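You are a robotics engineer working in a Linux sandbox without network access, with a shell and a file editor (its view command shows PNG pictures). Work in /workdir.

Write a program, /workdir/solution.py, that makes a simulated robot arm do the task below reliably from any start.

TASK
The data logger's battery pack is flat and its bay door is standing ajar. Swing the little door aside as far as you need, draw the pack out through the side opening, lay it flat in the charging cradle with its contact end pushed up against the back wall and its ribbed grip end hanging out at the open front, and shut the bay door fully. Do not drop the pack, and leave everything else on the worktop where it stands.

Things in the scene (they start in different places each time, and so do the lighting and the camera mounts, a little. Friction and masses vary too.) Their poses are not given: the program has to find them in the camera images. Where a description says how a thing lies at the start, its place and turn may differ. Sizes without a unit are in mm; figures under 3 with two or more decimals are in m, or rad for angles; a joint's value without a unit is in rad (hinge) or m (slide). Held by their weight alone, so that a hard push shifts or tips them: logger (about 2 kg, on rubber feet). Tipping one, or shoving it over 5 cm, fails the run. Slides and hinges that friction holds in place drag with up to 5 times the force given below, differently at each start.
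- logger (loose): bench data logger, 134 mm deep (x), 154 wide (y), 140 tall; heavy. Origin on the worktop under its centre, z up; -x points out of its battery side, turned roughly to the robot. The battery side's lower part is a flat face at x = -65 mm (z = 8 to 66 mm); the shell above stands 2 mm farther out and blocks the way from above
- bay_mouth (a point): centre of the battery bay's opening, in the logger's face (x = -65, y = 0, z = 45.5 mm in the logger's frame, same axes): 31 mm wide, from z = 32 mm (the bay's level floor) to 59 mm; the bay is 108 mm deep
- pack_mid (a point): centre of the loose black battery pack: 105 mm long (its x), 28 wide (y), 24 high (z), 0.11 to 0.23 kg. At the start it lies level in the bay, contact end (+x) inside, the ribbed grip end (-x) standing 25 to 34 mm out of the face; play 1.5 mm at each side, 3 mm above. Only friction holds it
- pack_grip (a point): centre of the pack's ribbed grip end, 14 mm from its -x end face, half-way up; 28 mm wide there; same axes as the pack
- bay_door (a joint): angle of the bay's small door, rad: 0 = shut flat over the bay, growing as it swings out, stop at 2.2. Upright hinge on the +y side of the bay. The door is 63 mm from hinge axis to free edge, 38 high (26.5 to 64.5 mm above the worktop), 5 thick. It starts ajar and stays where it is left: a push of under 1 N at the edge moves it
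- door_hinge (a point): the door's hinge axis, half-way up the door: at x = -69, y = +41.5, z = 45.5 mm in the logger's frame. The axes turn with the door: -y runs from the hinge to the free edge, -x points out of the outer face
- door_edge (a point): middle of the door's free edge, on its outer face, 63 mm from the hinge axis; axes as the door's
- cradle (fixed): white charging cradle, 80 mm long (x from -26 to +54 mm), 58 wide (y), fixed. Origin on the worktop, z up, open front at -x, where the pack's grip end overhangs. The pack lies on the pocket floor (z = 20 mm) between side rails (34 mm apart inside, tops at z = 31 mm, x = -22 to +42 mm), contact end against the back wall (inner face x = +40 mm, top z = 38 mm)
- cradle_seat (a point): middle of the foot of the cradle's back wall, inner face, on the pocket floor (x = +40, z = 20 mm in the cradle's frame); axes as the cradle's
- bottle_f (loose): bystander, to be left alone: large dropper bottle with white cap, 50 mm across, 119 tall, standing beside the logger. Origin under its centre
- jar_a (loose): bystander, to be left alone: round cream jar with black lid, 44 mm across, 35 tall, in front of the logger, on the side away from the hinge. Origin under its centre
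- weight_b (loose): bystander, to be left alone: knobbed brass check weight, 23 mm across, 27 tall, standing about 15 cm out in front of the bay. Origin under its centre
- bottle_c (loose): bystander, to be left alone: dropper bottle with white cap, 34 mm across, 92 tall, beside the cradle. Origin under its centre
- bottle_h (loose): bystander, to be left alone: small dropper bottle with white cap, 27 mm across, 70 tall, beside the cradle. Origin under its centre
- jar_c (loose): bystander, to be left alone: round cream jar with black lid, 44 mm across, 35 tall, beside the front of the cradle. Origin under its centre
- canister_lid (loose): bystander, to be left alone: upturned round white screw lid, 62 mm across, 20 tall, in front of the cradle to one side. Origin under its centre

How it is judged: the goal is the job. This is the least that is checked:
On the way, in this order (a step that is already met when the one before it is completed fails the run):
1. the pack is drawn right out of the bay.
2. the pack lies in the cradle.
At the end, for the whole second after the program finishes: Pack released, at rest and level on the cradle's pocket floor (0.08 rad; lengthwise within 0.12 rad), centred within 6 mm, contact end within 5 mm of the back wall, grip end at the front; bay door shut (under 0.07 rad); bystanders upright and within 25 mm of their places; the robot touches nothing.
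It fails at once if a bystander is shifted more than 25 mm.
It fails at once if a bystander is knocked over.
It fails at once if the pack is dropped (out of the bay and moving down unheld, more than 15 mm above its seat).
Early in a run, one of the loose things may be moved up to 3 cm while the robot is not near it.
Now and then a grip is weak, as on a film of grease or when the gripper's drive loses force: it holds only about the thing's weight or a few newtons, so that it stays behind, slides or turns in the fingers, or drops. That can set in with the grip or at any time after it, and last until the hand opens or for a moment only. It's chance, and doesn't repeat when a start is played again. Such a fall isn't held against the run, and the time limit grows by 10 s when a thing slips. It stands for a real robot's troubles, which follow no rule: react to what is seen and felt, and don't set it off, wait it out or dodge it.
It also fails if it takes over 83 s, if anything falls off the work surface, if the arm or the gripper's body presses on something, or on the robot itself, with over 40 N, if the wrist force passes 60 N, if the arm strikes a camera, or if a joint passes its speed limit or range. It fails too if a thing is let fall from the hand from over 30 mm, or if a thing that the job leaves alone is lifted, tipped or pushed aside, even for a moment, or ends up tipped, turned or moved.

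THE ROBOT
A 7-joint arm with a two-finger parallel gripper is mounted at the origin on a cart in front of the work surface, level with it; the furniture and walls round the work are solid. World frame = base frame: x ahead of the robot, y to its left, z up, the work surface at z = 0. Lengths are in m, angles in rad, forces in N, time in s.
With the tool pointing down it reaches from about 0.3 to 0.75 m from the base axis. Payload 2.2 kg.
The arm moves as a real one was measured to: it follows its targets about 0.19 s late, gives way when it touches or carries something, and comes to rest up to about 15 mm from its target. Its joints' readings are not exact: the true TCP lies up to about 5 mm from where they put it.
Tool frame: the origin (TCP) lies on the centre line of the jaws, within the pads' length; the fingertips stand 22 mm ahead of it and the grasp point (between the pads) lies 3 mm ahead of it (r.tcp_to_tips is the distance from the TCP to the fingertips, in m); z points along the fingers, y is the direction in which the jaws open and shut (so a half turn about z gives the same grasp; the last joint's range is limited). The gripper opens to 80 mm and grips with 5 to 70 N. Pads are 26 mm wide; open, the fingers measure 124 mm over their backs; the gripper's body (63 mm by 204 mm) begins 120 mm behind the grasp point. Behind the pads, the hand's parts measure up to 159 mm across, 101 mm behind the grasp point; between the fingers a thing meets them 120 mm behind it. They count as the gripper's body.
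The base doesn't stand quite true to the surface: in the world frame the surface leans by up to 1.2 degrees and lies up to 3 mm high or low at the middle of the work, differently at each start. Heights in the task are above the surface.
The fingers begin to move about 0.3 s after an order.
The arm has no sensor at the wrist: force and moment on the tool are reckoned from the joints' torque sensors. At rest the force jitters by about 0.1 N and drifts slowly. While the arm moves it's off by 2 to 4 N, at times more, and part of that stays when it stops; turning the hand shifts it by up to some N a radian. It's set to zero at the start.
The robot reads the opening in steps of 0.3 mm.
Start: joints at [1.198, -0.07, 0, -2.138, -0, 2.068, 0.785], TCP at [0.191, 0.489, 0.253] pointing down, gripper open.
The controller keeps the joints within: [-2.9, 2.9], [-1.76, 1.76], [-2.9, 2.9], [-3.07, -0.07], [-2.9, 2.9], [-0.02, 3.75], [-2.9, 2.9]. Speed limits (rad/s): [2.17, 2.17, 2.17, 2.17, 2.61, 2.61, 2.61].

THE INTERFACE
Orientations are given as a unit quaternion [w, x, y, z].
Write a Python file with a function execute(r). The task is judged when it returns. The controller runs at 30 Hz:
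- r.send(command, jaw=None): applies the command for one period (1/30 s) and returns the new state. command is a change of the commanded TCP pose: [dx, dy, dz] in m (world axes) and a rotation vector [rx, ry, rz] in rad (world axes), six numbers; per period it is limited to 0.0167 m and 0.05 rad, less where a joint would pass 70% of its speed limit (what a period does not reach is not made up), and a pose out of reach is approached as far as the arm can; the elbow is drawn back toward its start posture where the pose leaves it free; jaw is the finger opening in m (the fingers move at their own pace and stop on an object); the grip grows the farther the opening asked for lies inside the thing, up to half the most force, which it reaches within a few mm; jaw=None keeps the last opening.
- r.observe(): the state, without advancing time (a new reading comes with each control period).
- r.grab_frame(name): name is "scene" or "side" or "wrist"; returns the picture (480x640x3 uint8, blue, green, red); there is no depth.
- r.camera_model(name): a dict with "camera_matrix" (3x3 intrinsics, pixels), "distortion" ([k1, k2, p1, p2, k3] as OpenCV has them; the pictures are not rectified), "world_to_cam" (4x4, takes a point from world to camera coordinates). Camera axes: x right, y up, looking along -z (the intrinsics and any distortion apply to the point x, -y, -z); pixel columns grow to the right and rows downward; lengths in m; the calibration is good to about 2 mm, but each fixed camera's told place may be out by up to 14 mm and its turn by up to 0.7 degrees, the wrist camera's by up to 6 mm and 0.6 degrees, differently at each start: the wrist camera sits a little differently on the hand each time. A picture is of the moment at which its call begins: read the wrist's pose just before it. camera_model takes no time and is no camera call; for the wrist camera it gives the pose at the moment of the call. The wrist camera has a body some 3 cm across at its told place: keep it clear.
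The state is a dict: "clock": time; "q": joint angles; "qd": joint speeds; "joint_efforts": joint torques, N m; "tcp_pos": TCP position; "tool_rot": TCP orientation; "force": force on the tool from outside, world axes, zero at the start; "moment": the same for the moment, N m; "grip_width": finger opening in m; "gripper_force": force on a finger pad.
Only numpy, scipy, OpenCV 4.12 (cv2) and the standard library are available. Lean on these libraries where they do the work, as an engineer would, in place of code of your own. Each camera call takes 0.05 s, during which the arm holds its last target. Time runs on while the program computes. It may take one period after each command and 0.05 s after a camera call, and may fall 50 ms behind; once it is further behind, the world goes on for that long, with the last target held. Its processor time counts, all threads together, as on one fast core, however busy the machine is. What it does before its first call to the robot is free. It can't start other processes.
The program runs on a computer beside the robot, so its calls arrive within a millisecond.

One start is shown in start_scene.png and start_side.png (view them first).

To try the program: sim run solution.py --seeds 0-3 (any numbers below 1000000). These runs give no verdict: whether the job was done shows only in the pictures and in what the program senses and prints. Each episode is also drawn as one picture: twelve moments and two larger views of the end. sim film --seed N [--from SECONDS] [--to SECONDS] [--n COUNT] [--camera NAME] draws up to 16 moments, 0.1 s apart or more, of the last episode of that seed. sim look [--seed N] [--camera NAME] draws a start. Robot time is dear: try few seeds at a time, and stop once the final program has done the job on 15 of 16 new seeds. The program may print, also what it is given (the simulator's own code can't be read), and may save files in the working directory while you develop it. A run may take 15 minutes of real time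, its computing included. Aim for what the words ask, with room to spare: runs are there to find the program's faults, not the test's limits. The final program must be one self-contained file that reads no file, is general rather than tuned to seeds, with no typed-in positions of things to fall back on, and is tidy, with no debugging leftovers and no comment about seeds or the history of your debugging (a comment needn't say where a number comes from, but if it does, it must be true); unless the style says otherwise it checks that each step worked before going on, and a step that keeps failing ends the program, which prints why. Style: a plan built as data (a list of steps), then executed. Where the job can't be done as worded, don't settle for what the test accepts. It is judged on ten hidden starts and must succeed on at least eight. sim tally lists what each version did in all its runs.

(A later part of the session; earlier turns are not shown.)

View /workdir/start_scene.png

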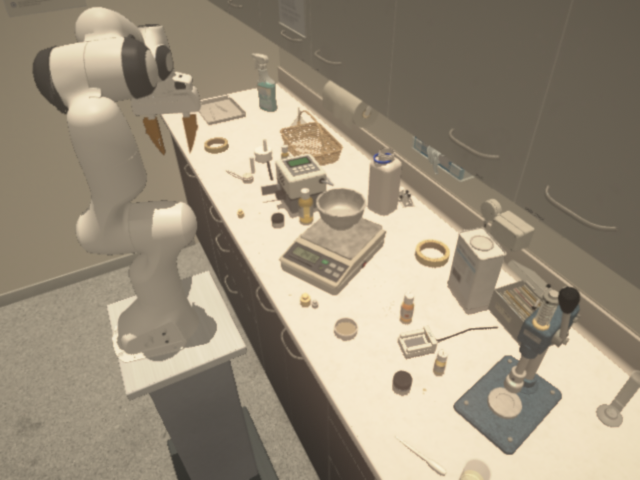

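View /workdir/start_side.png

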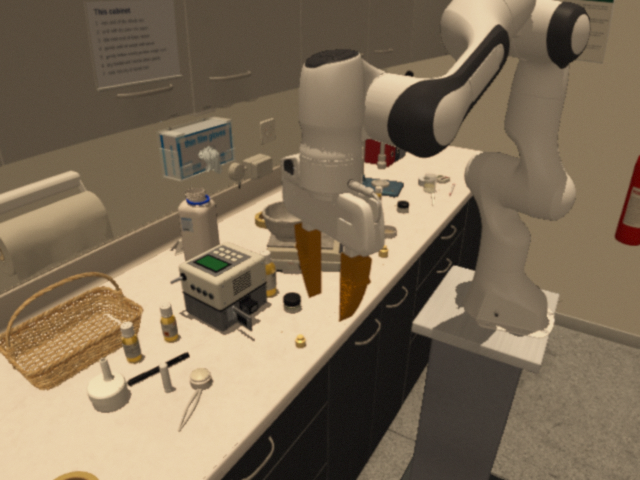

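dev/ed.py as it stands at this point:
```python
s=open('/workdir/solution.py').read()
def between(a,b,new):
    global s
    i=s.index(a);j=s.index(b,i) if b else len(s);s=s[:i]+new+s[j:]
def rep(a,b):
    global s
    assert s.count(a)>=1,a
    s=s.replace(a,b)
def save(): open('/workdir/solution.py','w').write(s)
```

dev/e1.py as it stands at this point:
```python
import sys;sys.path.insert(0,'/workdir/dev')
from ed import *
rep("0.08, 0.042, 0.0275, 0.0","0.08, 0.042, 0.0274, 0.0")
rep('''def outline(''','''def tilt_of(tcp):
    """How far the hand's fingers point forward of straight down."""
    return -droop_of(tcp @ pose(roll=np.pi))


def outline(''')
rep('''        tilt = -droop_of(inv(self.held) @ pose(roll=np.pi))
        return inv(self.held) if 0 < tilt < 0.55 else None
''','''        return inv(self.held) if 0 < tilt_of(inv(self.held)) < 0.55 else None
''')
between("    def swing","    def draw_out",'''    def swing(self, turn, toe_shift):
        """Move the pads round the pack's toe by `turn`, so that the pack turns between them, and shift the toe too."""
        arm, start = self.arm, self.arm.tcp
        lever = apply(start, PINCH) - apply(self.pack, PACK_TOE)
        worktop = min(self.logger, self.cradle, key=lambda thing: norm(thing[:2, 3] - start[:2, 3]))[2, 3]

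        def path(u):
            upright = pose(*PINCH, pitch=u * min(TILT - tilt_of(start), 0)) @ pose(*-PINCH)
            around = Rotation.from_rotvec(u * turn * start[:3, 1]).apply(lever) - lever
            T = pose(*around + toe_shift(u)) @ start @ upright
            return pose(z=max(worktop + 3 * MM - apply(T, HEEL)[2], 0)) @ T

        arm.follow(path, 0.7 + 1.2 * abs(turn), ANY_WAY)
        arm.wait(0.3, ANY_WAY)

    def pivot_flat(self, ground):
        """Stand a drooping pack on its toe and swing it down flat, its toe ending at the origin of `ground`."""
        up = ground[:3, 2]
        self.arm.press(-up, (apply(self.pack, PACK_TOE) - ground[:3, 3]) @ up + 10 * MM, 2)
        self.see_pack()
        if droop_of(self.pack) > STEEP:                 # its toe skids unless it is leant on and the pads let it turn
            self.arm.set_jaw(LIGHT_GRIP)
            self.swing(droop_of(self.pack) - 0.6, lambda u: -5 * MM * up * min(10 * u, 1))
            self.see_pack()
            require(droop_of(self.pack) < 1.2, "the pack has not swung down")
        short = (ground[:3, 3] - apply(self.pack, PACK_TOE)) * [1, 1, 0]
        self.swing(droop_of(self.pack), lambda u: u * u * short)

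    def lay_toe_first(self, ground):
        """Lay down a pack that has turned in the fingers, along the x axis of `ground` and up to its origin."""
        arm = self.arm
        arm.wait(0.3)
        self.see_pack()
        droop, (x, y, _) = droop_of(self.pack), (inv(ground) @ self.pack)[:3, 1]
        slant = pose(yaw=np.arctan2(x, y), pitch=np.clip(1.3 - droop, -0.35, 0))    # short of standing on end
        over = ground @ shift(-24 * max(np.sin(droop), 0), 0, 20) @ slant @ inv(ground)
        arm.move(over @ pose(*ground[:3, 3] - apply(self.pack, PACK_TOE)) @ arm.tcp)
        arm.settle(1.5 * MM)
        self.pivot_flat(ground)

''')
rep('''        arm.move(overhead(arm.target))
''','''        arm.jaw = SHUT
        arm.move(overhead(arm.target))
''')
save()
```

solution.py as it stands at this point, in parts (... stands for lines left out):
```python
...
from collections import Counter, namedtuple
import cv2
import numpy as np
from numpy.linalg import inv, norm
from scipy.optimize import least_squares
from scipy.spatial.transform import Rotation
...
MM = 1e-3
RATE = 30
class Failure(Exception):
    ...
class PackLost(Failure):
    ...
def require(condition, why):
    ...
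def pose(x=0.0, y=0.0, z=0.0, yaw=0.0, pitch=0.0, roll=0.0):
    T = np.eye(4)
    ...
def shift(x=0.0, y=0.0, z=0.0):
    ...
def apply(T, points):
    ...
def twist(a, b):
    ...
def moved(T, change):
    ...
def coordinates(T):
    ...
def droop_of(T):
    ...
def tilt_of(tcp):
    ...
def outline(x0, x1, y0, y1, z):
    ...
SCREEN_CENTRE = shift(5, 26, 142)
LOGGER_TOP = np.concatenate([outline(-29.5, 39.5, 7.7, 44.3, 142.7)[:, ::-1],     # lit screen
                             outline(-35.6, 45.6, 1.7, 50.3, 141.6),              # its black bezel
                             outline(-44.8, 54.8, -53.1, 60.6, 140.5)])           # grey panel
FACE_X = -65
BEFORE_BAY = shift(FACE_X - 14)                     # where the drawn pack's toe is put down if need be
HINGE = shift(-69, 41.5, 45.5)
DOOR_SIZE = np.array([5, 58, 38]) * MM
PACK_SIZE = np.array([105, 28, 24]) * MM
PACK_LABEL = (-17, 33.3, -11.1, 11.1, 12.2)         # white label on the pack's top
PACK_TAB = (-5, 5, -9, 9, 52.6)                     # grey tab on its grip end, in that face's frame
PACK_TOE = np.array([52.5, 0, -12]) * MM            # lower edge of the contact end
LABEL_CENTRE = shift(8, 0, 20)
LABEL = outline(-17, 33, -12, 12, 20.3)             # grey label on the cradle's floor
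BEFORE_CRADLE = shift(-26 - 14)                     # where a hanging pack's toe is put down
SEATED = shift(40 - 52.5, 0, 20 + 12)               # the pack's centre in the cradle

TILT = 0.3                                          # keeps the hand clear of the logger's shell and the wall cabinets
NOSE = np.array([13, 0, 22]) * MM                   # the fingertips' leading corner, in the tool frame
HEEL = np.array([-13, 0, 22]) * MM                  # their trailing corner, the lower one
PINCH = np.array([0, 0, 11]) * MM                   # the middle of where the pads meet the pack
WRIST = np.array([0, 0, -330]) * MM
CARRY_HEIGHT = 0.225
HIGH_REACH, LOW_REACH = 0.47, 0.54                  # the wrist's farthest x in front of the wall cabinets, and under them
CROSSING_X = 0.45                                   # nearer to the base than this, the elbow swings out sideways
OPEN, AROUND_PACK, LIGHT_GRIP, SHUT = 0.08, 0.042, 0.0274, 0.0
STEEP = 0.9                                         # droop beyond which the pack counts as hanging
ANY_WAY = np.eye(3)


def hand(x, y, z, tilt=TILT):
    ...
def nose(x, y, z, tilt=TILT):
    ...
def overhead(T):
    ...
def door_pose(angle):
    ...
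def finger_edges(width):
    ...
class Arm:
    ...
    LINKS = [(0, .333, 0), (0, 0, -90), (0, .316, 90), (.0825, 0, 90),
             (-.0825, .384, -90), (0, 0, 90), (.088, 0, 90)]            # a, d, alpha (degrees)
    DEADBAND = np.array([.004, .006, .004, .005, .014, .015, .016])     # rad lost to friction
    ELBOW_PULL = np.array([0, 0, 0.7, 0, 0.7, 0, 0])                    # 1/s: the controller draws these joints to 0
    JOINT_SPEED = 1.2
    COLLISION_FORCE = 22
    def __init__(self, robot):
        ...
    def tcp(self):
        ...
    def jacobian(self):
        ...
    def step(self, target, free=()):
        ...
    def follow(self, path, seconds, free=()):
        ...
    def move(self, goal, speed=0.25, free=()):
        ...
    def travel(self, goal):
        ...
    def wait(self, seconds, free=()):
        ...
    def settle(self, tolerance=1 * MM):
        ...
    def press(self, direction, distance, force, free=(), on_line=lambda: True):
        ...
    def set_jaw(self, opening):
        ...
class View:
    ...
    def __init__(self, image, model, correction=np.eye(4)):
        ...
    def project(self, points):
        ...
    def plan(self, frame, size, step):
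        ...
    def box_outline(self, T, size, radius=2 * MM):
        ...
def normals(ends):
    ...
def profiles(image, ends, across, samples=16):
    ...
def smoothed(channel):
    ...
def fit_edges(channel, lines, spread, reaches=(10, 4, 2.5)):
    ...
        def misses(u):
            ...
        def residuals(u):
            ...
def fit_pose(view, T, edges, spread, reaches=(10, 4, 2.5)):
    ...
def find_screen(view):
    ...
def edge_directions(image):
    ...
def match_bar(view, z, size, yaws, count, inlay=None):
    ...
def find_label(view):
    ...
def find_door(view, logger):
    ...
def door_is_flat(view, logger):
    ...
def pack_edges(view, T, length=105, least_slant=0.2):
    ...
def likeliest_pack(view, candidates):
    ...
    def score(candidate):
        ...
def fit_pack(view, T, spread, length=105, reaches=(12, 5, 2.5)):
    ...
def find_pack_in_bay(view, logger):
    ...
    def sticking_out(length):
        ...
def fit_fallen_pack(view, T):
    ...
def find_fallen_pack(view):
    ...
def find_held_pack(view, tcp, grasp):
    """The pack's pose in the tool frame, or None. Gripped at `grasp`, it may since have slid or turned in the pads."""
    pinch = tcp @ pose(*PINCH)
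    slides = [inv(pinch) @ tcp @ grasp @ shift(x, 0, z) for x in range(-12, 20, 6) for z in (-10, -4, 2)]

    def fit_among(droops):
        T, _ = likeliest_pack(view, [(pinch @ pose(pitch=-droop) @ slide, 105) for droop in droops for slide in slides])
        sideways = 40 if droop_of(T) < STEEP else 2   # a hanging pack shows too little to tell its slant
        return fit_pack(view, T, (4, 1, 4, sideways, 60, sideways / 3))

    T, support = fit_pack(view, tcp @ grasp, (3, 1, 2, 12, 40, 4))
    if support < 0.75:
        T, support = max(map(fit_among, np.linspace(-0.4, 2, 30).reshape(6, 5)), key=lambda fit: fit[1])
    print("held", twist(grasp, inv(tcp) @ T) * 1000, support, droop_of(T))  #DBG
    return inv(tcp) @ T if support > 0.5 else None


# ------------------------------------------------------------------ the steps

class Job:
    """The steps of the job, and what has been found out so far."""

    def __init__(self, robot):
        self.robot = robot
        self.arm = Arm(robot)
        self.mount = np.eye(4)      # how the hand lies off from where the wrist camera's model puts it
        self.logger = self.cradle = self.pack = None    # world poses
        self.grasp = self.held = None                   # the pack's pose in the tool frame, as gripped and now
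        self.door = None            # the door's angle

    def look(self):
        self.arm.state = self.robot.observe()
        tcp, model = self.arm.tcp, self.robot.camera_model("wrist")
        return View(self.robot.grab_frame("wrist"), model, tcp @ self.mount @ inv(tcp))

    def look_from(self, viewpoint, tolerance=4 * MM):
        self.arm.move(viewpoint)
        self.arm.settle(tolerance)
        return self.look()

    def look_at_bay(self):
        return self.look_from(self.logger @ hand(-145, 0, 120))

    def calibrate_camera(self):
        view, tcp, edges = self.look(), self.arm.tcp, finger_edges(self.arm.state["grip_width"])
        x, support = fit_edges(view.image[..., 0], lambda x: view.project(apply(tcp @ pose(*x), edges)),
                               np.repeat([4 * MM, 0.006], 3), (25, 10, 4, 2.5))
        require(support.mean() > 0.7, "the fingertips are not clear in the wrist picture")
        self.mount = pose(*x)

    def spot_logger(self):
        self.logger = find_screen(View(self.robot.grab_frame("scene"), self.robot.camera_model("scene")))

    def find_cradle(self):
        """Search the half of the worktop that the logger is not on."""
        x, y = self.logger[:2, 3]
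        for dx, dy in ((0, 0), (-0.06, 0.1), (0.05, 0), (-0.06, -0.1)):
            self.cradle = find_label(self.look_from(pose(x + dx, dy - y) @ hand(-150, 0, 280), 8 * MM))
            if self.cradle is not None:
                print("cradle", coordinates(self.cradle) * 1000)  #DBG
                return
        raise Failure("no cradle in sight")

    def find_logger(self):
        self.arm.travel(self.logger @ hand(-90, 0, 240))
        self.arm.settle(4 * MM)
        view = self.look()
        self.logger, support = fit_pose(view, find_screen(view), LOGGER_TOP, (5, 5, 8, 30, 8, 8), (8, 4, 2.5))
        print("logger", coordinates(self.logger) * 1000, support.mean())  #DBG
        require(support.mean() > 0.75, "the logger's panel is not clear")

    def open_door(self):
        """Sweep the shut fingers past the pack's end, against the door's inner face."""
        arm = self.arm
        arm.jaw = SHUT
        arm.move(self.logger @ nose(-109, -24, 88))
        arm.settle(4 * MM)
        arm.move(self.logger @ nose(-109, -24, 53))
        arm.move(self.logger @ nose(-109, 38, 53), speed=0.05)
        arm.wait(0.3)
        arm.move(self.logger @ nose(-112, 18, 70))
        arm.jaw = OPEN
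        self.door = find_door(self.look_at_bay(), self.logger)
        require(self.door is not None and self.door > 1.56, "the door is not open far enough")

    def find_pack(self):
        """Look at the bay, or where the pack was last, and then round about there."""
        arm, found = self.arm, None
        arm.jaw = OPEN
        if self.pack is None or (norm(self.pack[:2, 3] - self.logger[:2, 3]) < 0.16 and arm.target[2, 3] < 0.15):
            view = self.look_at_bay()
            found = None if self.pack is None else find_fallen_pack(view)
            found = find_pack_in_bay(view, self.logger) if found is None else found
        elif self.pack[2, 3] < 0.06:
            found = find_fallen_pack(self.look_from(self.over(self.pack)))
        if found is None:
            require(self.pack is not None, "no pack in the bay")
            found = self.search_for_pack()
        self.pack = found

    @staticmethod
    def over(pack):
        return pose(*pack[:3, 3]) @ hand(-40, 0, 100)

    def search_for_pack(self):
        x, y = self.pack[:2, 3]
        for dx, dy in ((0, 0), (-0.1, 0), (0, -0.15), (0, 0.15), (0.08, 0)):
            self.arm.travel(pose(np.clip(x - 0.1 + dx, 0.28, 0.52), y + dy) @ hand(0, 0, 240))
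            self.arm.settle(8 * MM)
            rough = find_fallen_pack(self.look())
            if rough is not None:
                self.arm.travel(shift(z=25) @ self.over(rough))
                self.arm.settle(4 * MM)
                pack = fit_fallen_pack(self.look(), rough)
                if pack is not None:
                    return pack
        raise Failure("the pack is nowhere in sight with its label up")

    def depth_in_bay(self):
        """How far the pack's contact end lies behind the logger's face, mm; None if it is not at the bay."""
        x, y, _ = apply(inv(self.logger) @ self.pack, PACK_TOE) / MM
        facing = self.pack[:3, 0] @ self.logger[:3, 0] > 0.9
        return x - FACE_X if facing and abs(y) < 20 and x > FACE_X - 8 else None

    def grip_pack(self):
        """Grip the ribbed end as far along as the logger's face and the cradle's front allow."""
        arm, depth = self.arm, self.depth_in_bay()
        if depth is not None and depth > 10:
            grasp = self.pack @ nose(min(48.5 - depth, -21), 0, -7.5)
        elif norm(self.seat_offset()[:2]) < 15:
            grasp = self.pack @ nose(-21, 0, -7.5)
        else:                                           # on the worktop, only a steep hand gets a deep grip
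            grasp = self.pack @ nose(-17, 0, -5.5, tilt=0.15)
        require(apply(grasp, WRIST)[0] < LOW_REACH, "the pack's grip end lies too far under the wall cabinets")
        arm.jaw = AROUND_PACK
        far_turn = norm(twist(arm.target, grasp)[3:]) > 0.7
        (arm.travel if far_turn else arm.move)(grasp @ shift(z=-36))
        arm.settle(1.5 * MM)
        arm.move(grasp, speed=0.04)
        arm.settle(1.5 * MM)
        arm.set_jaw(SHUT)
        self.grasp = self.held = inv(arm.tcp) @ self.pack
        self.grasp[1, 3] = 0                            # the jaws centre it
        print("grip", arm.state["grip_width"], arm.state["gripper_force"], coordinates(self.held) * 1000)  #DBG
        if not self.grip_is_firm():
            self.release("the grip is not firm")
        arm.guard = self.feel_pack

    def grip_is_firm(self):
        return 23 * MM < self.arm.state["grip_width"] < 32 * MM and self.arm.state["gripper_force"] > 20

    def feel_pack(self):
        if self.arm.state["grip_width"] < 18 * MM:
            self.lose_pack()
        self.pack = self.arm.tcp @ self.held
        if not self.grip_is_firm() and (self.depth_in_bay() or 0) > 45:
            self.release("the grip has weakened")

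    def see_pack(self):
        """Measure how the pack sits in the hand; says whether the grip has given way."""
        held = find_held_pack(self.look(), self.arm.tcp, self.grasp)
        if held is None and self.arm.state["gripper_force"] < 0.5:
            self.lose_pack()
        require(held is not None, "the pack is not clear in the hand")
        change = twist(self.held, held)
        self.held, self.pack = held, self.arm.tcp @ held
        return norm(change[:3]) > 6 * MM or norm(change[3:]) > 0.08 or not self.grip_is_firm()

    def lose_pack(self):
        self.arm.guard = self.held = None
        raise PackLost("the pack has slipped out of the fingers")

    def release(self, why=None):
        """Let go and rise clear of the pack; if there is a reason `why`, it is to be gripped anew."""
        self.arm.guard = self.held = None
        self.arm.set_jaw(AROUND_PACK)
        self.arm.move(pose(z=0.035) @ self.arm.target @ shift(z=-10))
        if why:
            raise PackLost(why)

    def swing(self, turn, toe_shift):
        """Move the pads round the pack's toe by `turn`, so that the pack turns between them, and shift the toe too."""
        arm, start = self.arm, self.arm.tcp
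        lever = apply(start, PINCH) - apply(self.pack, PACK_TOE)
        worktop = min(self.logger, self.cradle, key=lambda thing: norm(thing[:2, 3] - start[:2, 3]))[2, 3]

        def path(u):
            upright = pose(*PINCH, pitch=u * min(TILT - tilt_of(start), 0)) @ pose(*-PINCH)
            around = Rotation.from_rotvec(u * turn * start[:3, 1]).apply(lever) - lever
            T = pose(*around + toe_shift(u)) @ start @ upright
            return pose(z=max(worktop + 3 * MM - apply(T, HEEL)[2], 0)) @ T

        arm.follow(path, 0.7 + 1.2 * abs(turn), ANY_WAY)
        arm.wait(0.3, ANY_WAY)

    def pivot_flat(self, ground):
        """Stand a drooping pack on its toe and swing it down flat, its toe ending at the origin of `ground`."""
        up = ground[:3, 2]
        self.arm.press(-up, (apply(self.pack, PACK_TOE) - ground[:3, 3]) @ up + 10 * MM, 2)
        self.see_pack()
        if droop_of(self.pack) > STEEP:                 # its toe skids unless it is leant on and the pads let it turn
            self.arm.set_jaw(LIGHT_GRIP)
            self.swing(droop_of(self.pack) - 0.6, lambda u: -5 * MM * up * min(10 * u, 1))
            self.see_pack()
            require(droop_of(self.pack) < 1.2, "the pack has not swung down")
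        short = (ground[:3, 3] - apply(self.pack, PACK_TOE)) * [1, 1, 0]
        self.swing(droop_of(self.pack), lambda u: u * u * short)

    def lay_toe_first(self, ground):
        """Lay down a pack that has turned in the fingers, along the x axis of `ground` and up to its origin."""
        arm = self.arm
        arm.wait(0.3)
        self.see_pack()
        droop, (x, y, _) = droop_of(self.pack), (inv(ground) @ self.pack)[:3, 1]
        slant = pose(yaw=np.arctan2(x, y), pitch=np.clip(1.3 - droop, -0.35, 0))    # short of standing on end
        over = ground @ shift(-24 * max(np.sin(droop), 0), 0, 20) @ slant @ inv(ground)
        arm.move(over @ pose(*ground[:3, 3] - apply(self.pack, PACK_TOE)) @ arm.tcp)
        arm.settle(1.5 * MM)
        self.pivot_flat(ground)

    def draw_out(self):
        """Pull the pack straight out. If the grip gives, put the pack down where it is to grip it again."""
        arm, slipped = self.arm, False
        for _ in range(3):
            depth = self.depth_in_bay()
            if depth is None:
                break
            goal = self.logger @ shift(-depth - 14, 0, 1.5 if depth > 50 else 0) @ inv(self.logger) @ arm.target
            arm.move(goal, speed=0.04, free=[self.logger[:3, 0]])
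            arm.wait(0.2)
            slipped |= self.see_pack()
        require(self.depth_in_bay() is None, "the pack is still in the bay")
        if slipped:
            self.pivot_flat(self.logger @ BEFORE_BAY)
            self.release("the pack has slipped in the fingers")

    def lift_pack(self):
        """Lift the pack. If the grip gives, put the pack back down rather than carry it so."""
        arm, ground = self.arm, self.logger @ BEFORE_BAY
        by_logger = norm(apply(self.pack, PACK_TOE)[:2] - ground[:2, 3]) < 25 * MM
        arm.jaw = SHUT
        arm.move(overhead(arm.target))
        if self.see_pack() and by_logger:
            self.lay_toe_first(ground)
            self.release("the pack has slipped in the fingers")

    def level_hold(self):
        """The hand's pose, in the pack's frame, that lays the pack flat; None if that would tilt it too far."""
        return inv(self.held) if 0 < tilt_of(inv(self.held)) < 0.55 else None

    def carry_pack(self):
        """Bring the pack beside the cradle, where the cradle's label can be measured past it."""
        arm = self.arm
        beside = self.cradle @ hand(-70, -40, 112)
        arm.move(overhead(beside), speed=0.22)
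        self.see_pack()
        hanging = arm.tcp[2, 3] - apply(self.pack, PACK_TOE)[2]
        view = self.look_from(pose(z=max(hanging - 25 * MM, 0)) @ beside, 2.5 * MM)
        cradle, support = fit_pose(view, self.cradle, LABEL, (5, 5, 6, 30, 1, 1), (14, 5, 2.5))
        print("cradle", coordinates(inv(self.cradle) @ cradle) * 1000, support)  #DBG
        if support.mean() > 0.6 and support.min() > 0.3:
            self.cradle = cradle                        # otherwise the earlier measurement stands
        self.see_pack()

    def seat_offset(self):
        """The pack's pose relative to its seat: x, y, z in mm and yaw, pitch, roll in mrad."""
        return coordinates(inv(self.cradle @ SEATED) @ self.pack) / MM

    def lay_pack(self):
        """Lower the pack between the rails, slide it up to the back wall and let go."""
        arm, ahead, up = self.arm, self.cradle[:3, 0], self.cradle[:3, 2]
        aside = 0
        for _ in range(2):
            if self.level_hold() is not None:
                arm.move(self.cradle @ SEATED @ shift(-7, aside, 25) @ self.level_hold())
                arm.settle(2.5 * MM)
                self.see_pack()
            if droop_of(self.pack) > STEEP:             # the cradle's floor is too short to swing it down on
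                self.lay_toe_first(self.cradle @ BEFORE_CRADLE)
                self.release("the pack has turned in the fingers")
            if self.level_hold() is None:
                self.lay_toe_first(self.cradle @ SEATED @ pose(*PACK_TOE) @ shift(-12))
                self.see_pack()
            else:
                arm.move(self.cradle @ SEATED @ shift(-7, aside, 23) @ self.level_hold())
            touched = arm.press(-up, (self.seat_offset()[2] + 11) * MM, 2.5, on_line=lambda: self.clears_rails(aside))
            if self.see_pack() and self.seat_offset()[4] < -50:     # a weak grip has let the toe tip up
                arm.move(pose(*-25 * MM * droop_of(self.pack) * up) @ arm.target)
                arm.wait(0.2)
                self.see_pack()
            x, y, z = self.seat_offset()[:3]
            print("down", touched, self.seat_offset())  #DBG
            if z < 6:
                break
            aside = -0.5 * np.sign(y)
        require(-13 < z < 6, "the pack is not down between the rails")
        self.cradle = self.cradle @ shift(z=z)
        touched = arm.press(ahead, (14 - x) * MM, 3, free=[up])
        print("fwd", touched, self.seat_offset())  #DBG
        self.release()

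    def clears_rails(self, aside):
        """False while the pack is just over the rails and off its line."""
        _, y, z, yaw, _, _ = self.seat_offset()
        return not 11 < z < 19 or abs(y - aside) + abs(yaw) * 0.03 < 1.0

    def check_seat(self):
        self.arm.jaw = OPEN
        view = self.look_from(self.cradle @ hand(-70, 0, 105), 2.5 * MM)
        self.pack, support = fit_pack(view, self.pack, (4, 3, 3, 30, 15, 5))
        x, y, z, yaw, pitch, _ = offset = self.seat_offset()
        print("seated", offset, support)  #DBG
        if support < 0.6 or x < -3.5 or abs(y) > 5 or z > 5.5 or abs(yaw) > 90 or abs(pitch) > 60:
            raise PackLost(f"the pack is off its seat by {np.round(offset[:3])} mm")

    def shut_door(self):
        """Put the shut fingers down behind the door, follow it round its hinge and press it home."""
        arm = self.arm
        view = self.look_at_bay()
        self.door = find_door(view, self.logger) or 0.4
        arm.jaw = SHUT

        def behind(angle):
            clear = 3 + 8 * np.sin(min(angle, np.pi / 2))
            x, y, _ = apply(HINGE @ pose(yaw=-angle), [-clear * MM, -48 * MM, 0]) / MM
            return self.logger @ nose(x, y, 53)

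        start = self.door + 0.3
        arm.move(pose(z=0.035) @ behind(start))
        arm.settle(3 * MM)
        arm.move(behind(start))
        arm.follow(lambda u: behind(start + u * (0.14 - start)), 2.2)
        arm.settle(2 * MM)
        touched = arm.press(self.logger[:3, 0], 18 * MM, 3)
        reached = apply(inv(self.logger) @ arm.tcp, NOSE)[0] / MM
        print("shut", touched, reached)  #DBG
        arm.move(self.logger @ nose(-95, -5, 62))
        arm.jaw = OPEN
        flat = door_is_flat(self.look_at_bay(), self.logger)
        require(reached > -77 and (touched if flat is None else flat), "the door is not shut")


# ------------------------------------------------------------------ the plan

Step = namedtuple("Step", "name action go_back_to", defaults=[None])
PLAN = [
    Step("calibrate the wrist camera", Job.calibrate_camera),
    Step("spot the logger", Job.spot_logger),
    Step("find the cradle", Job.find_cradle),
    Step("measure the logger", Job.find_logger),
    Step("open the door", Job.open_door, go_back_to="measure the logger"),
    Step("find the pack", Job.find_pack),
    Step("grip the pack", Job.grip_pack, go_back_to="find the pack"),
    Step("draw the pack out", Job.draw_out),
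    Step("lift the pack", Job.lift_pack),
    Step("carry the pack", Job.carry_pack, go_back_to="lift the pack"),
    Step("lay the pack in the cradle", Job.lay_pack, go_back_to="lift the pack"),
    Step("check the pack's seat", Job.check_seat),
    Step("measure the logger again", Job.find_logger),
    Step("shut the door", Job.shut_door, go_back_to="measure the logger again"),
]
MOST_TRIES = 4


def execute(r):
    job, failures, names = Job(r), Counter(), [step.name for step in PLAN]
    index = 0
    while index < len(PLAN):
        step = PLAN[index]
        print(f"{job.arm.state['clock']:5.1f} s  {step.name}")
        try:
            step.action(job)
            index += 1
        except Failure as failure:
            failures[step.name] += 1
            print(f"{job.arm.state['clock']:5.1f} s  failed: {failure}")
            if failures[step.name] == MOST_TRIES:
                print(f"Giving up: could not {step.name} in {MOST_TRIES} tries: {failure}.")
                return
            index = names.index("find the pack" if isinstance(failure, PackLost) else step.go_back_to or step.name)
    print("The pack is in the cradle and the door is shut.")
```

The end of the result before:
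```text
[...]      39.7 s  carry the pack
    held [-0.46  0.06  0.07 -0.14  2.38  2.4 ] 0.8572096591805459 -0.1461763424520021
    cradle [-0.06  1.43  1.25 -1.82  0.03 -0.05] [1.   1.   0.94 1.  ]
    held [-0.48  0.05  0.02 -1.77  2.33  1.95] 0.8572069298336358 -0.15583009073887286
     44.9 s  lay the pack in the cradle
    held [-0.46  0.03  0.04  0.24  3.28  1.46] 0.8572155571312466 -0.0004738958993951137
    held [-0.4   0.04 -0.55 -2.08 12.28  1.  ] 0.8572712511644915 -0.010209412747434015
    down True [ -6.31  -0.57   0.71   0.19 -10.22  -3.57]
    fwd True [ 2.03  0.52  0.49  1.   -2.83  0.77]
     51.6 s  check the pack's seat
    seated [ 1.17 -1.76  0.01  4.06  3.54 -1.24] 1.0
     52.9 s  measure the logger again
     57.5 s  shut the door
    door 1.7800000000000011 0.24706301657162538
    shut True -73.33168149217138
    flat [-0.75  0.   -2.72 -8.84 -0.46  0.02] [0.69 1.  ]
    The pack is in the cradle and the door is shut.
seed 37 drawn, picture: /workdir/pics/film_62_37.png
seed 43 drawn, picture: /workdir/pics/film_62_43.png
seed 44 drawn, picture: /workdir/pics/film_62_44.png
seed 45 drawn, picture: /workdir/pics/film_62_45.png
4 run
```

```bash
cd /workdir && cp solution.py dev/sol_dbg.py && sed -i '/#DBG/d' solution.py && cat > dev/e1.py <<'E'
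import sys;sys.path.insert(0,'/workdir/dev')
from ed import *
rep("touched = arm.press(-up,","arm.press(-up,")
rep("touched = arm.press(ahead,","arm.press(ahead,")
rep('Step = namedtuple("Step", "name action go_back_to", defaults=[None])','# After a failure a step is tried again, or the plan goes back to `go_back_to`; a lost pack is searched for anew.\nStep = namedtuple("Step", "name action go_back_to tries", defaults=[None, 4])')
rep('Step("find the pack", Job.find_pack),','Step("find the pack", Job.find_pack, tries=2),')
rep("MOST_TRIES = 4\n","")
rep("== MOST_TRIES:","== step.tries:")
rep("{MOST_TRIES}","{step.tries}")
rep("# the wrist's farthest x in front of the wall cabinets, and under them","# the wrist's farthest x, before the wall cabinets and under them")
save()
E
python3 dev/e1.py; awk 'length>120{print FILENAME":"FNR": "length}' solution.py; python3 -m pyflakes solution.py 2>&1 | head; for c in $(grep -oE "^[A-Z_]+" solution.py | sort -u); do n=$(grep -cw $c solution.py); [ $n -lt 2 ] && echo unused $c; done; sed -n '78,130p;490,$p' solution.py
```

```text
unused S


# ------------------------------------------------------------------ shapes of things, in their own frames

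SCREEN_CENTRE = shift(5, 26, 142)
LOGGER_TOP = np.concatenate([outline(-29.5, 39.5, 7.7, 44.3, 142.7)[:, ::-1],     # lit screen
                             outline(-35.6, 45.6, 1.7, 50.3, 141.6),              # its black bezel
                             outline(-44.8, 54.8, -53.1, 60.6, 140.5)])           # grey panel
FACE_X = -65
BEFORE_BAY = shift(FACE_X - 14)                     # where the drawn pack's toe is put down if need be
HINGE = shift(-69, 41.5, 45.5)
DOOR_SIZE = np.array([5, 58, 38]) * MM
PACK_SIZE = np.array([105, 28, 24]) * MM
PACK_LABEL = (-17, 33.3, -11.1, 11.1, 12.2)         # white label on the pack's top
PACK_TAB = (-5, 5, -9, 9, 52.6)                     # grey tab on its grip end, in that face's frame
PACK_TOE = np.array([52.5, 0, -12]) * MM            # lower edge of the contact end
LABEL_CENTRE = shift(8, 0, 20)
LABEL = outline(-17, 33, -12, 12, 20.3)             # grey label on the cradle's floor
BEFORE_CRADLE = shift(-26 - 14)                     # where a hanging pack's toe is put down
SEATED = shift(40 - 52.5, 0, 20 + 12)               # the pack's centre in the cradle

TILT = 0.3                                          # keeps the hand clear of the logger's shell and the wall cabinets
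NOSE = np.array([13, 0, 22]) * MM                   # the fingertips' leading corner, in the tool frame
HEEL = np.array([-13, 0, 22]) * MM                  # their trailing corner, the lower one
PINCH = np.array([0, 0, 11]) * MM                   # the middle of where the pads meet the pack
WRIST = np.array([0, 0, -330]) * MM
CARRY_HEIGHT = 0.225
HIGH_REACH, LOW_REACH = 0.47, 0.54                  # the wrist's farthest x, before the wall cabinets and under them
CROSSING_X = 0.45                                   # nearer to the base than this, the elbow swings out sideways
OPEN, AROUND_PACK, LIGHT_GRIP, SHUT = 0.08, 0.042, 0.0274, 0.0
STEEP = 0.9                                         # droop beyond which the pack counts as hanging
ANY_WAY = np.eye(3)


def hand(x, y, z, tilt=TILT):
    """The hand with its TCP at a point (mm), pointing down and by `tilt` toward +x; the jaws close along y."""
    return shift(x, y, z) @ pose(pitch=-tilt, roll=np.pi)


def nose(x, y, z, tilt=TILT):
    """The same, placed by the fingertips' leading corner."""
    return hand(x, y, z, tilt) @ pose(*-NOSE)


def overhead(T):
    """The hand raised to carrying height, and drawn back if its wrist would meet the wall cabinets there."""
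    return pose(min(HIGH_REACH - apply(T, WRIST)[0], 0), 0, max(CARRY_HEIGHT - T[2, 3], 0)) @ T


def door_pose(angle):
    """The door leaf's centre in the logger's frame."""
    return HINGE @ pose(yaw=-angle) @ shift(0, -34)

    T, length = likeliest_pack(view, [sticking_out(length) for length in range(20, 97, 2)])
    T, support = fit_pack(view, T, (3, 2, 0.5, 4, 20 if length > 50 else 1, 1), length)
    return T if support > 0.55 else None


def fit_fallen_pack(view, T):
    """The refined pose of the pack lying free with its label up; None if the picture does not bear it out."""
    T, support = fit_pack(view, T, (5, 5, 12, 70, 60, 15), reaches=(9, 4, 2.5))
    _, label = fit_pose(view, T, outline(*PACK_LABEL)[:, ::-1], np.ones(6), (2.5,))
    return T if min(support, label.mean()) > 0.72 else None


def find_fallen_pack(view):
    """The pose of the pack lying on the worktop or on something low, or None."""
    for z in (0.024, 0.055, 0.1):
        for T in match_bar(view, z, (105, 28), np.arange(-np.pi, np.pi, 0.13), 1, PACK_LABEL[:4]):
            T = fit_fallen_pack(view, T @ shift(z=-12))
            if T is not None:
                return T
    return None


def find_held_pack(view, tcp, grasp):
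    """The pack's pose in the tool frame, or None. Gripped at `grasp`, it may since have slid or turned in the pads."""
    pinch = tcp @ pose(*PINCH)
    slides = [inv(pinch) @ tcp @ grasp @ shift(x, 0, z) for x in range(-12, 20, 6) for z in (-10, -4, 2)]

    def fit_among(droops):
        T, _ = likeliest_pack(view, [(pinch @ pose(pitch=-droop) @ slide, 105) for droop in droops for slide in slides])
        sideways = 40 if droop_of(T) < STEEP else 2   # a hanging pack shows too little to tell its slant
        return fit_pack(view, T, (4, 1, 4, sideways, 60, sideways / 3))

    T, support = fit_pack(view, tcp @ grasp, (3, 1, 2, 12, 40, 4))
    if support < 0.75:
        T, support = max(map(fit_among, np.linspace(-0.4, 2, 30).reshape(6, 5)), key=lambda fit: fit[1])
    return inv(tcp) @ T if support > 0.5 else None


# ------------------------------------------------------------------ the steps

class Job:
    """The steps of the job, and what has been found out so far."""

    def __init__(self, robot):
        self.robot = robot
        self.arm = Arm(robot)
        self.mount = np.eye(4)      # how the hand lies off from where the wrist camera's model puts it
        self.logger = self.cradle = self.pack = None    # world poses
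        self.grasp = self.held = None                   # the pack's pose in the tool frame, as gripped and now
        self.door = None            # the door's angle

    def look(self):
        self.arm.state = self.robot.observe()
        tcp, model = self.arm.tcp, self.robot.camera_model("wrist")
        return View(self.robot.grab_frame("wrist"), model, tcp @ self.mount @ inv(tcp))

    def look_from(self, viewpoint, tolerance=4 * MM):
        self.arm.move(viewpoint)
        self.arm.settle(tolerance)
        return self.look()

    def look_at_bay(self):
        return self.look_from(self.logger @ hand(-145, 0, 120))

    def calibrate_camera(self):
        view, tcp, edges = self.look(), self.arm.tcp, finger_edges(self.arm.state["grip_width"])
        x, support = fit_edges(view.image[..., 0], lambda x: view.project(apply(tcp @ pose(*x), edges)),
                               np.repeat([4 * MM, 0.006], 3), (25, 10, 4, 2.5))
        require(support.mean() > 0.7, "the fingertips are not clear in the wrist picture")
        self.mount = pose(*x)

    def spot_logger(self):
        self.logger = find_screen(View(self.robot.grab_frame("scene"), self.robot.camera_model("scene")))

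    def find_cradle(self):
        """Search the half of the worktop that the logger is not on."""
        x, y = self.logger[:2, 3]
        for dx, dy in ((0, 0), (-0.06, 0.1), (0.05, 0), (-0.06, -0.1)):
            self.cradle = find_label(self.look_from(pose(x + dx, dy - y) @ hand(-150, 0, 280), 8 * MM))
            if self.cradle is not None:
                return
        raise Failure("no cradle in sight")

    def find_logger(self):
        self.arm.travel(self.logger @ hand(-90, 0, 240))
        self.arm.settle(4 * MM)
        view = self.look()
        self.logger, support = fit_pose(view, find_screen(view), LOGGER_TOP, (5, 5, 8, 30, 8, 8), (8, 4, 2.5))
        require(support.mean() > 0.75, "the logger's panel is not clear")

    def open_door(self):
        """Sweep the shut fingers past the pack's end, against the door's inner face."""
        arm = self.arm
        arm.jaw = SHUT
        arm.move(self.logger @ nose(-109, -24, 88))
        arm.settle(4 * MM)
        arm.move(self.logger @ nose(-109, -24, 53))
        arm.move(self.logger @ nose(-109, 38, 53), speed=0.05)
        arm.wait(0.3)
        arm.move(self.logger @ nose(-112, 18, 70))
        arm.jaw = OPEN
        self.door = find_door(self.look_at_bay(), self.logger)
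        require(self.door is not None and self.door > 1.56, "the door is not open far enough")

    def find_pack(self):
        """Look at the bay, or where the pack was last, and then round about there."""
        arm, found = self.arm, None
        arm.jaw = OPEN
        if self.pack is None or (norm(self.pack[:2, 3] - self.logger[:2, 3]) < 0.16 and arm.target[2, 3] < 0.15):
            view = self.look_at_bay()
            found = None if self.pack is None else find_fallen_pack(view)
            found = find_pack_in_bay(view, self.logger) if found is None else found
        elif self.pack[2, 3] < 0.06:
            found = find_fallen_pack(self.look_from(self.over(self.pack)))
        if found is None:
            require(self.pack is not None, "no pack in the bay")
            found = self.search_for_pack()
        self.pack = found

    @staticmethod
    def over(pack):
        return pose(*pack[:3, 3]) @ hand(-40, 0, 100)

    def search_for_pack(self):
        x, y = self.pack[:2, 3]
        for dx, dy in ((0, 0), (-0.1, 0), (0, -0.15), (0, 0.15), (0.08, 0)):
            self.arm.travel(pose(np.clip(x - 0.1 + dx, 0.28, 0.52), y + dy) @ hand(0, 0, 240))
            self.arm.settle(8 * MM)
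            rough = find_fallen_pack(self.look())
            if rough is not None:
                self.arm.travel(shift(z=25) @ self.over(rough))
                self.arm.settle(4 * MM)
                pack = fit_fallen_pack(self.look(), rough)
                if pack is not None:
                    return pack
        raise Failure("the pack is nowhere in sight with its label up")

    def depth_in_bay(self):
        """How far the pack's contact end lies behind the logger's face, mm; None if it is not at the bay."""
        x, y, _ = apply(inv(self.logger) @ self.pack, PACK_TOE) / MM
        facing = self.pack[:3, 0] @ self.logger[:3, 0] > 0.9
        return x - FACE_X if facing and abs(y) < 20 and x > FACE_X - 8 else None

    def grip_pack(self):
        """Grip the ribbed end as far along as the logger's face and the cradle's front allow."""
        arm, depth = self.arm, self.depth_in_bay()
        if depth is not None and depth > 10:
            grasp = self.pack @ nose(min(48.5 - depth, -21), 0, -7.5)
        elif norm(self.seat_offset()[:2]) < 15:
            grasp = self.pack @ nose(-21, 0, -7.5)
        else:                                           # on the worktop, only a steep hand gets a deep grip
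            grasp = self.pack @ nose(-17, 0, -5.5, tilt=0.15)
        require(apply(grasp, WRIST)[0] < LOW_REACH, "the pack's grip end lies too far under the wall cabinets")
        arm.jaw = AROUND_PACK
        far_turn = norm(twist(arm.target, grasp)[3:]) > 0.7
        (arm.travel if far_turn else arm.move)(grasp @ shift(z=-36))
        arm.settle(1.5 * MM)
        arm.move(grasp, speed=0.04)
        arm.settle(1.5 * MM)
        arm.set_jaw(SHUT)
        self.grasp = self.held = inv(arm.tcp) @ self.pack
        self.grasp[1, 3] = 0                            # the jaws centre it
        if not self.grip_is_firm():
            self.release("the grip is not firm")
        arm.guard = self.feel_pack

    def grip_is_firm(self):
        return 23 * MM < self.arm.state["grip_width"] < 32 * MM and self.arm.state["gripper_force"] > 20

    def feel_pack(self):
        if self.arm.state["grip_width"] < 18 * MM:
            self.lose_pack()
        self.pack = self.arm.tcp @ self.held
        if not self.grip_is_firm() and (self.depth_in_bay() or 0) > 45:
            self.release("the grip has weakened")

    def see_pack(self):
        """Measure how the pack sits in the hand; says whether the grip has given way."""
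        held = find_held_pack(self.look(), self.arm.tcp, self.grasp)
        if held is None and self.arm.state["gripper_force"] < 0.5:
            self.lose_pack()
        require(held is not None, "the pack is not clear in the hand")
        change = twist(self.held, held)
        self.held, self.pack = held, self.arm.tcp @ held
        return norm(change[:3]) > 6 * MM or norm(change[3:]) > 0.08 or not self.grip_is_firm()

    def lose_pack(self):
        self.arm.guard = self.held = None
        raise PackLost("the pack has slipped out of the fingers")

    def release(self, why=None):
        """Let go and rise clear of the pack; if there is a reason `why`, it is to be gripped anew."""
        self.arm.guard = self.held = None
        self.arm.set_jaw(AROUND_PACK)
        self.arm.move(pose(z=0.035) @ self.arm.target @ shift(z=-10))
        if why:
            raise PackLost(why)

    def swing(self, turn, toe_shift):
        """Move the pads round the pack's toe by `turn`, so that the pack turns between them, and shift the toe too."""
        arm, start = self.arm, self.arm.tcp
        lever = apply(start, PINCH) - apply(self.pack, PACK_TOE)
        worktop = min(self.logger, self.cradle, key=lambda thing: norm(thing[:2, 3] - start[:2, 3]))[2, 3]

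        def path(u):
            upright = pose(*PINCH, pitch=u * min(TILT - tilt_of(start), 0)) @ pose(*-PINCH)
            around = Rotation.from_rotvec(u * turn * start[:3, 1]).apply(lever) - lever
            T = pose(*around + toe_shift(u)) @ start @ upright
            return pose(z=max(worktop + 3 * MM - apply(T, HEEL)[2], 0)) @ T

        arm.follow(path, 0.7 + 1.2 * abs(turn), ANY_WAY)
        arm.wait(0.3, ANY_WAY)

    def pivot_flat(self, ground):
        """Stand a drooping pack on its toe and swing it down flat, its toe ending at the origin of `ground`."""
        up = ground[:3, 2]
        self.arm.press(-up, (apply(self.pack, PACK_TOE) - ground[:3, 3]) @ up + 10 * MM, 2)
        self.see_pack()
        if droop_of(self.pack) > STEEP:                 # its toe skids unless it is leant on and the pads let it turn
            self.arm.set_jaw(LIGHT_GRIP)
            self.swing(droop_of(self.pack) - 0.6, lambda u: -5 * MM * up * min(10 * u, 1))
            self.see_pack()
            require(droop_of(self.pack) < 1.2, "the pack has not swung down")
        short = (ground[:3, 3] - apply(self.pack, PACK_TOE)) * [1, 1, 0]
        self.swing(droop_of(self.pack), lambda u: u * u * short)

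    def lay_toe_first(self, ground):
        """Lay down a pack that has turned in the fingers, along the x axis of `ground` and up to its origin."""
        arm = self.arm
        arm.wait(0.3)
        self.see_pack()
        droop, (x, y, _) = droop_of(self.pack), (inv(ground) @ self.pack)[:3, 1]
        slant = pose(yaw=np.arctan2(x, y), pitch=np.clip(1.3 - droop, -0.35, 0))    # short of standing on end
        over = ground @ shift(-24 * max(np.sin(droop), 0), 0, 20) @ slant @ inv(ground)
        arm.move(over @ pose(*ground[:3, 3] - apply(self.pack, PACK_TOE)) @ arm.tcp)
        arm.settle(1.5 * MM)
        self.pivot_flat(ground)

    def draw_out(self):
        """Pull the pack straight out. If the grip gives, put the pack down where it is to grip it again."""
        arm, slipped = self.arm, False
        for _ in range(3):
            depth = self.depth_in_bay()
            if depth is None:
                break
            goal = self.logger @ shift(-depth - 14, 0, 1.5 if depth > 50 else 0) @ inv(self.logger) @ arm.target
            arm.move(goal, speed=0.04, free=[self.logger[:3, 0]])
            arm.wait(0.2)
            slipped |= self.see_pack()
        require(self.depth_in_bay() is None, "the pack is still in the bay")
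        if slipped:
            self.pivot_flat(self.logger @ BEFORE_BAY)
            self.release("the pack has slipped in the fingers")

    def lift_pack(self):
        """Lift the pack. If the grip gives, put the pack back down rather than carry it so."""
        arm, ground = self.arm, self.logger @ BEFORE_BAY
        by_logger = norm(apply(self.pack, PACK_TOE)[:2] - ground[:2, 3]) < 25 * MM
        arm.jaw = SHUT
        arm.move(overhead(arm.target))
        if self.see_pack() and by_logger:
            self.lay_toe_first(ground)
            self.release("the pack has slipped in the fingers")

    def level_hold(self):
        """The hand's pose, in the pack's frame, that lays the pack flat; None if that would tilt it too far."""
        return inv(self.held) if 0 < tilt_of(inv(self.held)) < 0.55 else None

    def carry_pack(self):
        """Bring the pack beside the cradle, where the cradle's label can be measured past it."""
        arm = self.arm
        beside = self.cradle @ hand(-70, -40, 112)
        arm.move(overhead(beside), speed=0.22)
        self.see_pack()
        hanging = arm.tcp[2, 3] - apply(self.pack, PACK_TOE)[2]
        view = self.look_from(pose(z=max(hanging - 25 * MM, 0)) @ beside, 2.5 * MM)
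        cradle, support = fit_pose(view, self.cradle, LABEL, (5, 5, 6, 30, 1, 1), (14, 5, 2.5))
        if support.mean() > 0.6 and support.min() > 0.3:
            self.cradle = cradle                        # otherwise the earlier measurement stands
        self.see_pack()

    def seat_offset(self):
        """The pack's pose relative to its seat: x, y, z in mm and yaw, pitch, roll in mrad."""
        return coordinates(inv(self.cradle @ SEATED) @ self.pack) / MM

    def lay_pack(self):
        """Lower the pack between the rails, slide it up to the back wall and let go."""
        arm, ahead, up = self.arm, self.cradle[:3, 0], self.cradle[:3, 2]
        aside = 0
        for _ in range(2):
            if self.level_hold() is not None:
                arm.move(self.cradle @ SEATED @ shift(-7, aside, 25) @ self.level_hold())
                arm.settle(2.5 * MM)
                self.see_pack()
            if droop_of(self.pack) > STEEP:             # the cradle's floor is too short to swing it down on
                self.lay_toe_first(self.cradle @ BEFORE_CRADLE)
                self.release("the pack has turned in the fingers")
            if self.level_hold() is None:
                self.lay_toe_first(self.cradle @ SEATED @ pose(*PACK_TOE) @ shift(-12))
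                self.see_pack()
            else:
                arm.move(self.cradle @ SEATED @ shift(-7, aside, 23) @ self.level_hold())
            arm.press(-up, (self.seat_offset()[2] + 11) * MM, 2.5, on_line=lambda: self.clears_rails(aside))
            if self.see_pack() and self.seat_offset()[4] < -50:     # a weak grip has let the toe tip up
                arm.move(pose(*-25 * MM * droop_of(self.pack) * up) @ arm.target)
                arm.wait(0.2)
                self.see_pack()
            x, y, z = self.seat_offset()[:3]
            if z < 6:
                break
            aside = -0.5 * np.sign(y)
        require(-13 < z < 6, "the pack is not down between the rails")
        self.cradle = self.cradle @ shift(z=z)
        arm.press(ahead, (14 - x) * MM, 3, free=[up])
        self.release()

    def clears_rails(self, aside):
        """False while the pack is just over the rails and off its line."""
        _, y, z, yaw, _, _ = self.seat_offset()
        return not 11 < z < 19 or abs(y - aside) + abs(yaw) * 0.03 < 1.0

    def check_seat(self):
        self.arm.jaw = OPEN
        view = self.look_from(self.cradle @ hand(-70, 0, 105), 2.5 * MM)
        self.pack, support = fit_pack(view, self.pack, (4, 3, 3, 30, 15, 5))
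        x, y, z, yaw, pitch, _ = offset = self.seat_offset()
        if support < 0.6 or x < -3.5 or abs(y) > 5 or z > 5.5 or abs(yaw) > 90 or abs(pitch) > 60:
            raise PackLost(f"the pack is off its seat by {np.round(offset[:3])} mm")

    def shut_door(self):
        """Put the shut fingers down behind the door, follow it round its hinge and press it home."""
        arm = self.arm
        view = self.look_at_bay()
        self.door = find_door(view, self.logger) or 0.4
        arm.jaw = SHUT

        def behind(angle):
            clear = 3 + 8 * np.sin(min(angle, np.pi / 2))
            x, y, _ = apply(HINGE @ pose(yaw=-angle), [-clear * MM, -48 * MM, 0]) / MM
            return self.logger @ nose(x, y, 53)

        start = self.door + 0.3
        arm.move(pose(z=0.035) @ behind(start))
        arm.settle(3 * MM)
        arm.move(behind(start))
        arm.follow(lambda u: behind(start + u * (0.14 - start)), 2.2)
        arm.settle(2 * MM)
        touched = arm.press(self.logger[:3, 0], 18 * MM, 3)
        reached = apply(inv(self.logger) @ arm.tcp, NOSE)[0] / MM
        arm.move(self.logger @ nose(-95, -5, 62))
        arm.jaw = OPEN
        flat = door_is_flat(self.look_at_bay(), self.logger)
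        require(reached > -77 and (touched if flat is None else flat), "the door is not shut")


# ------------------------------------------------------------------ the plan

# After a failure a step is tried again, or the plan goes back to `go_back_to`; a lost pack is searched for anew.
Step = namedtuple("Step", "name action go_back_to tries", defaults=[None, 4])
PLAN = [
    Step("calibrate the wrist camera", Job.calibrate_camera),
    Step("spot the logger", Job.spot_logger),
    Step("find the cradle", Job.find_cradle),
    Step("measure the logger", Job.find_logger),
    Step("open the door", Job.open_door, go_back_to="measure the logger"),
    Step("find the pack", Job.find_pack, tries=2),
    Step("grip the pack", Job.grip_pack, go_back_to="find the pack"),
    Step("draw the pack out", Job.draw_out),
    Step("lift the pack", Job.lift_pack),
    Step("carry the pack", Job.carry_pack, go_back_to="lift the pack"),
    Step("lay the pack in the cradle", Job.lay_pack, go_back_to="lift the pack"),
    Step("check the pack's seat", Job.check_seat),
    Step("measure the logger again", Job.find_logger),
    Step("shut the door", Job.shut_door, go_back_to="measure the logger again"),
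]


def execute(r):
    job, failures, names = Job(r), Counter(), [step.name for step in PLAN]
    index = 0
    while index < len(PLAN):
        step = PLAN[index]
        print(f"{job.arm.state['clock']:5.1f} s  {step.name}")
        try:
            step.action(job)
            index += 1
        except Failure as failure:
            failures[step.name] += 1
            print(f"{job.arm.state['clock']:5.1f} s  failed: {failure}")
            if failures[step.name] == step.tries:
                print(f"Giving up: could not {step.name} in {step.tries} tries: {failure}.")
                return
            index = names.index("find the pack" if isinstance(failure, PackLost) else step.go_back_to or step.name)
    print("The pack is in the cradle and the door is shut.")
```

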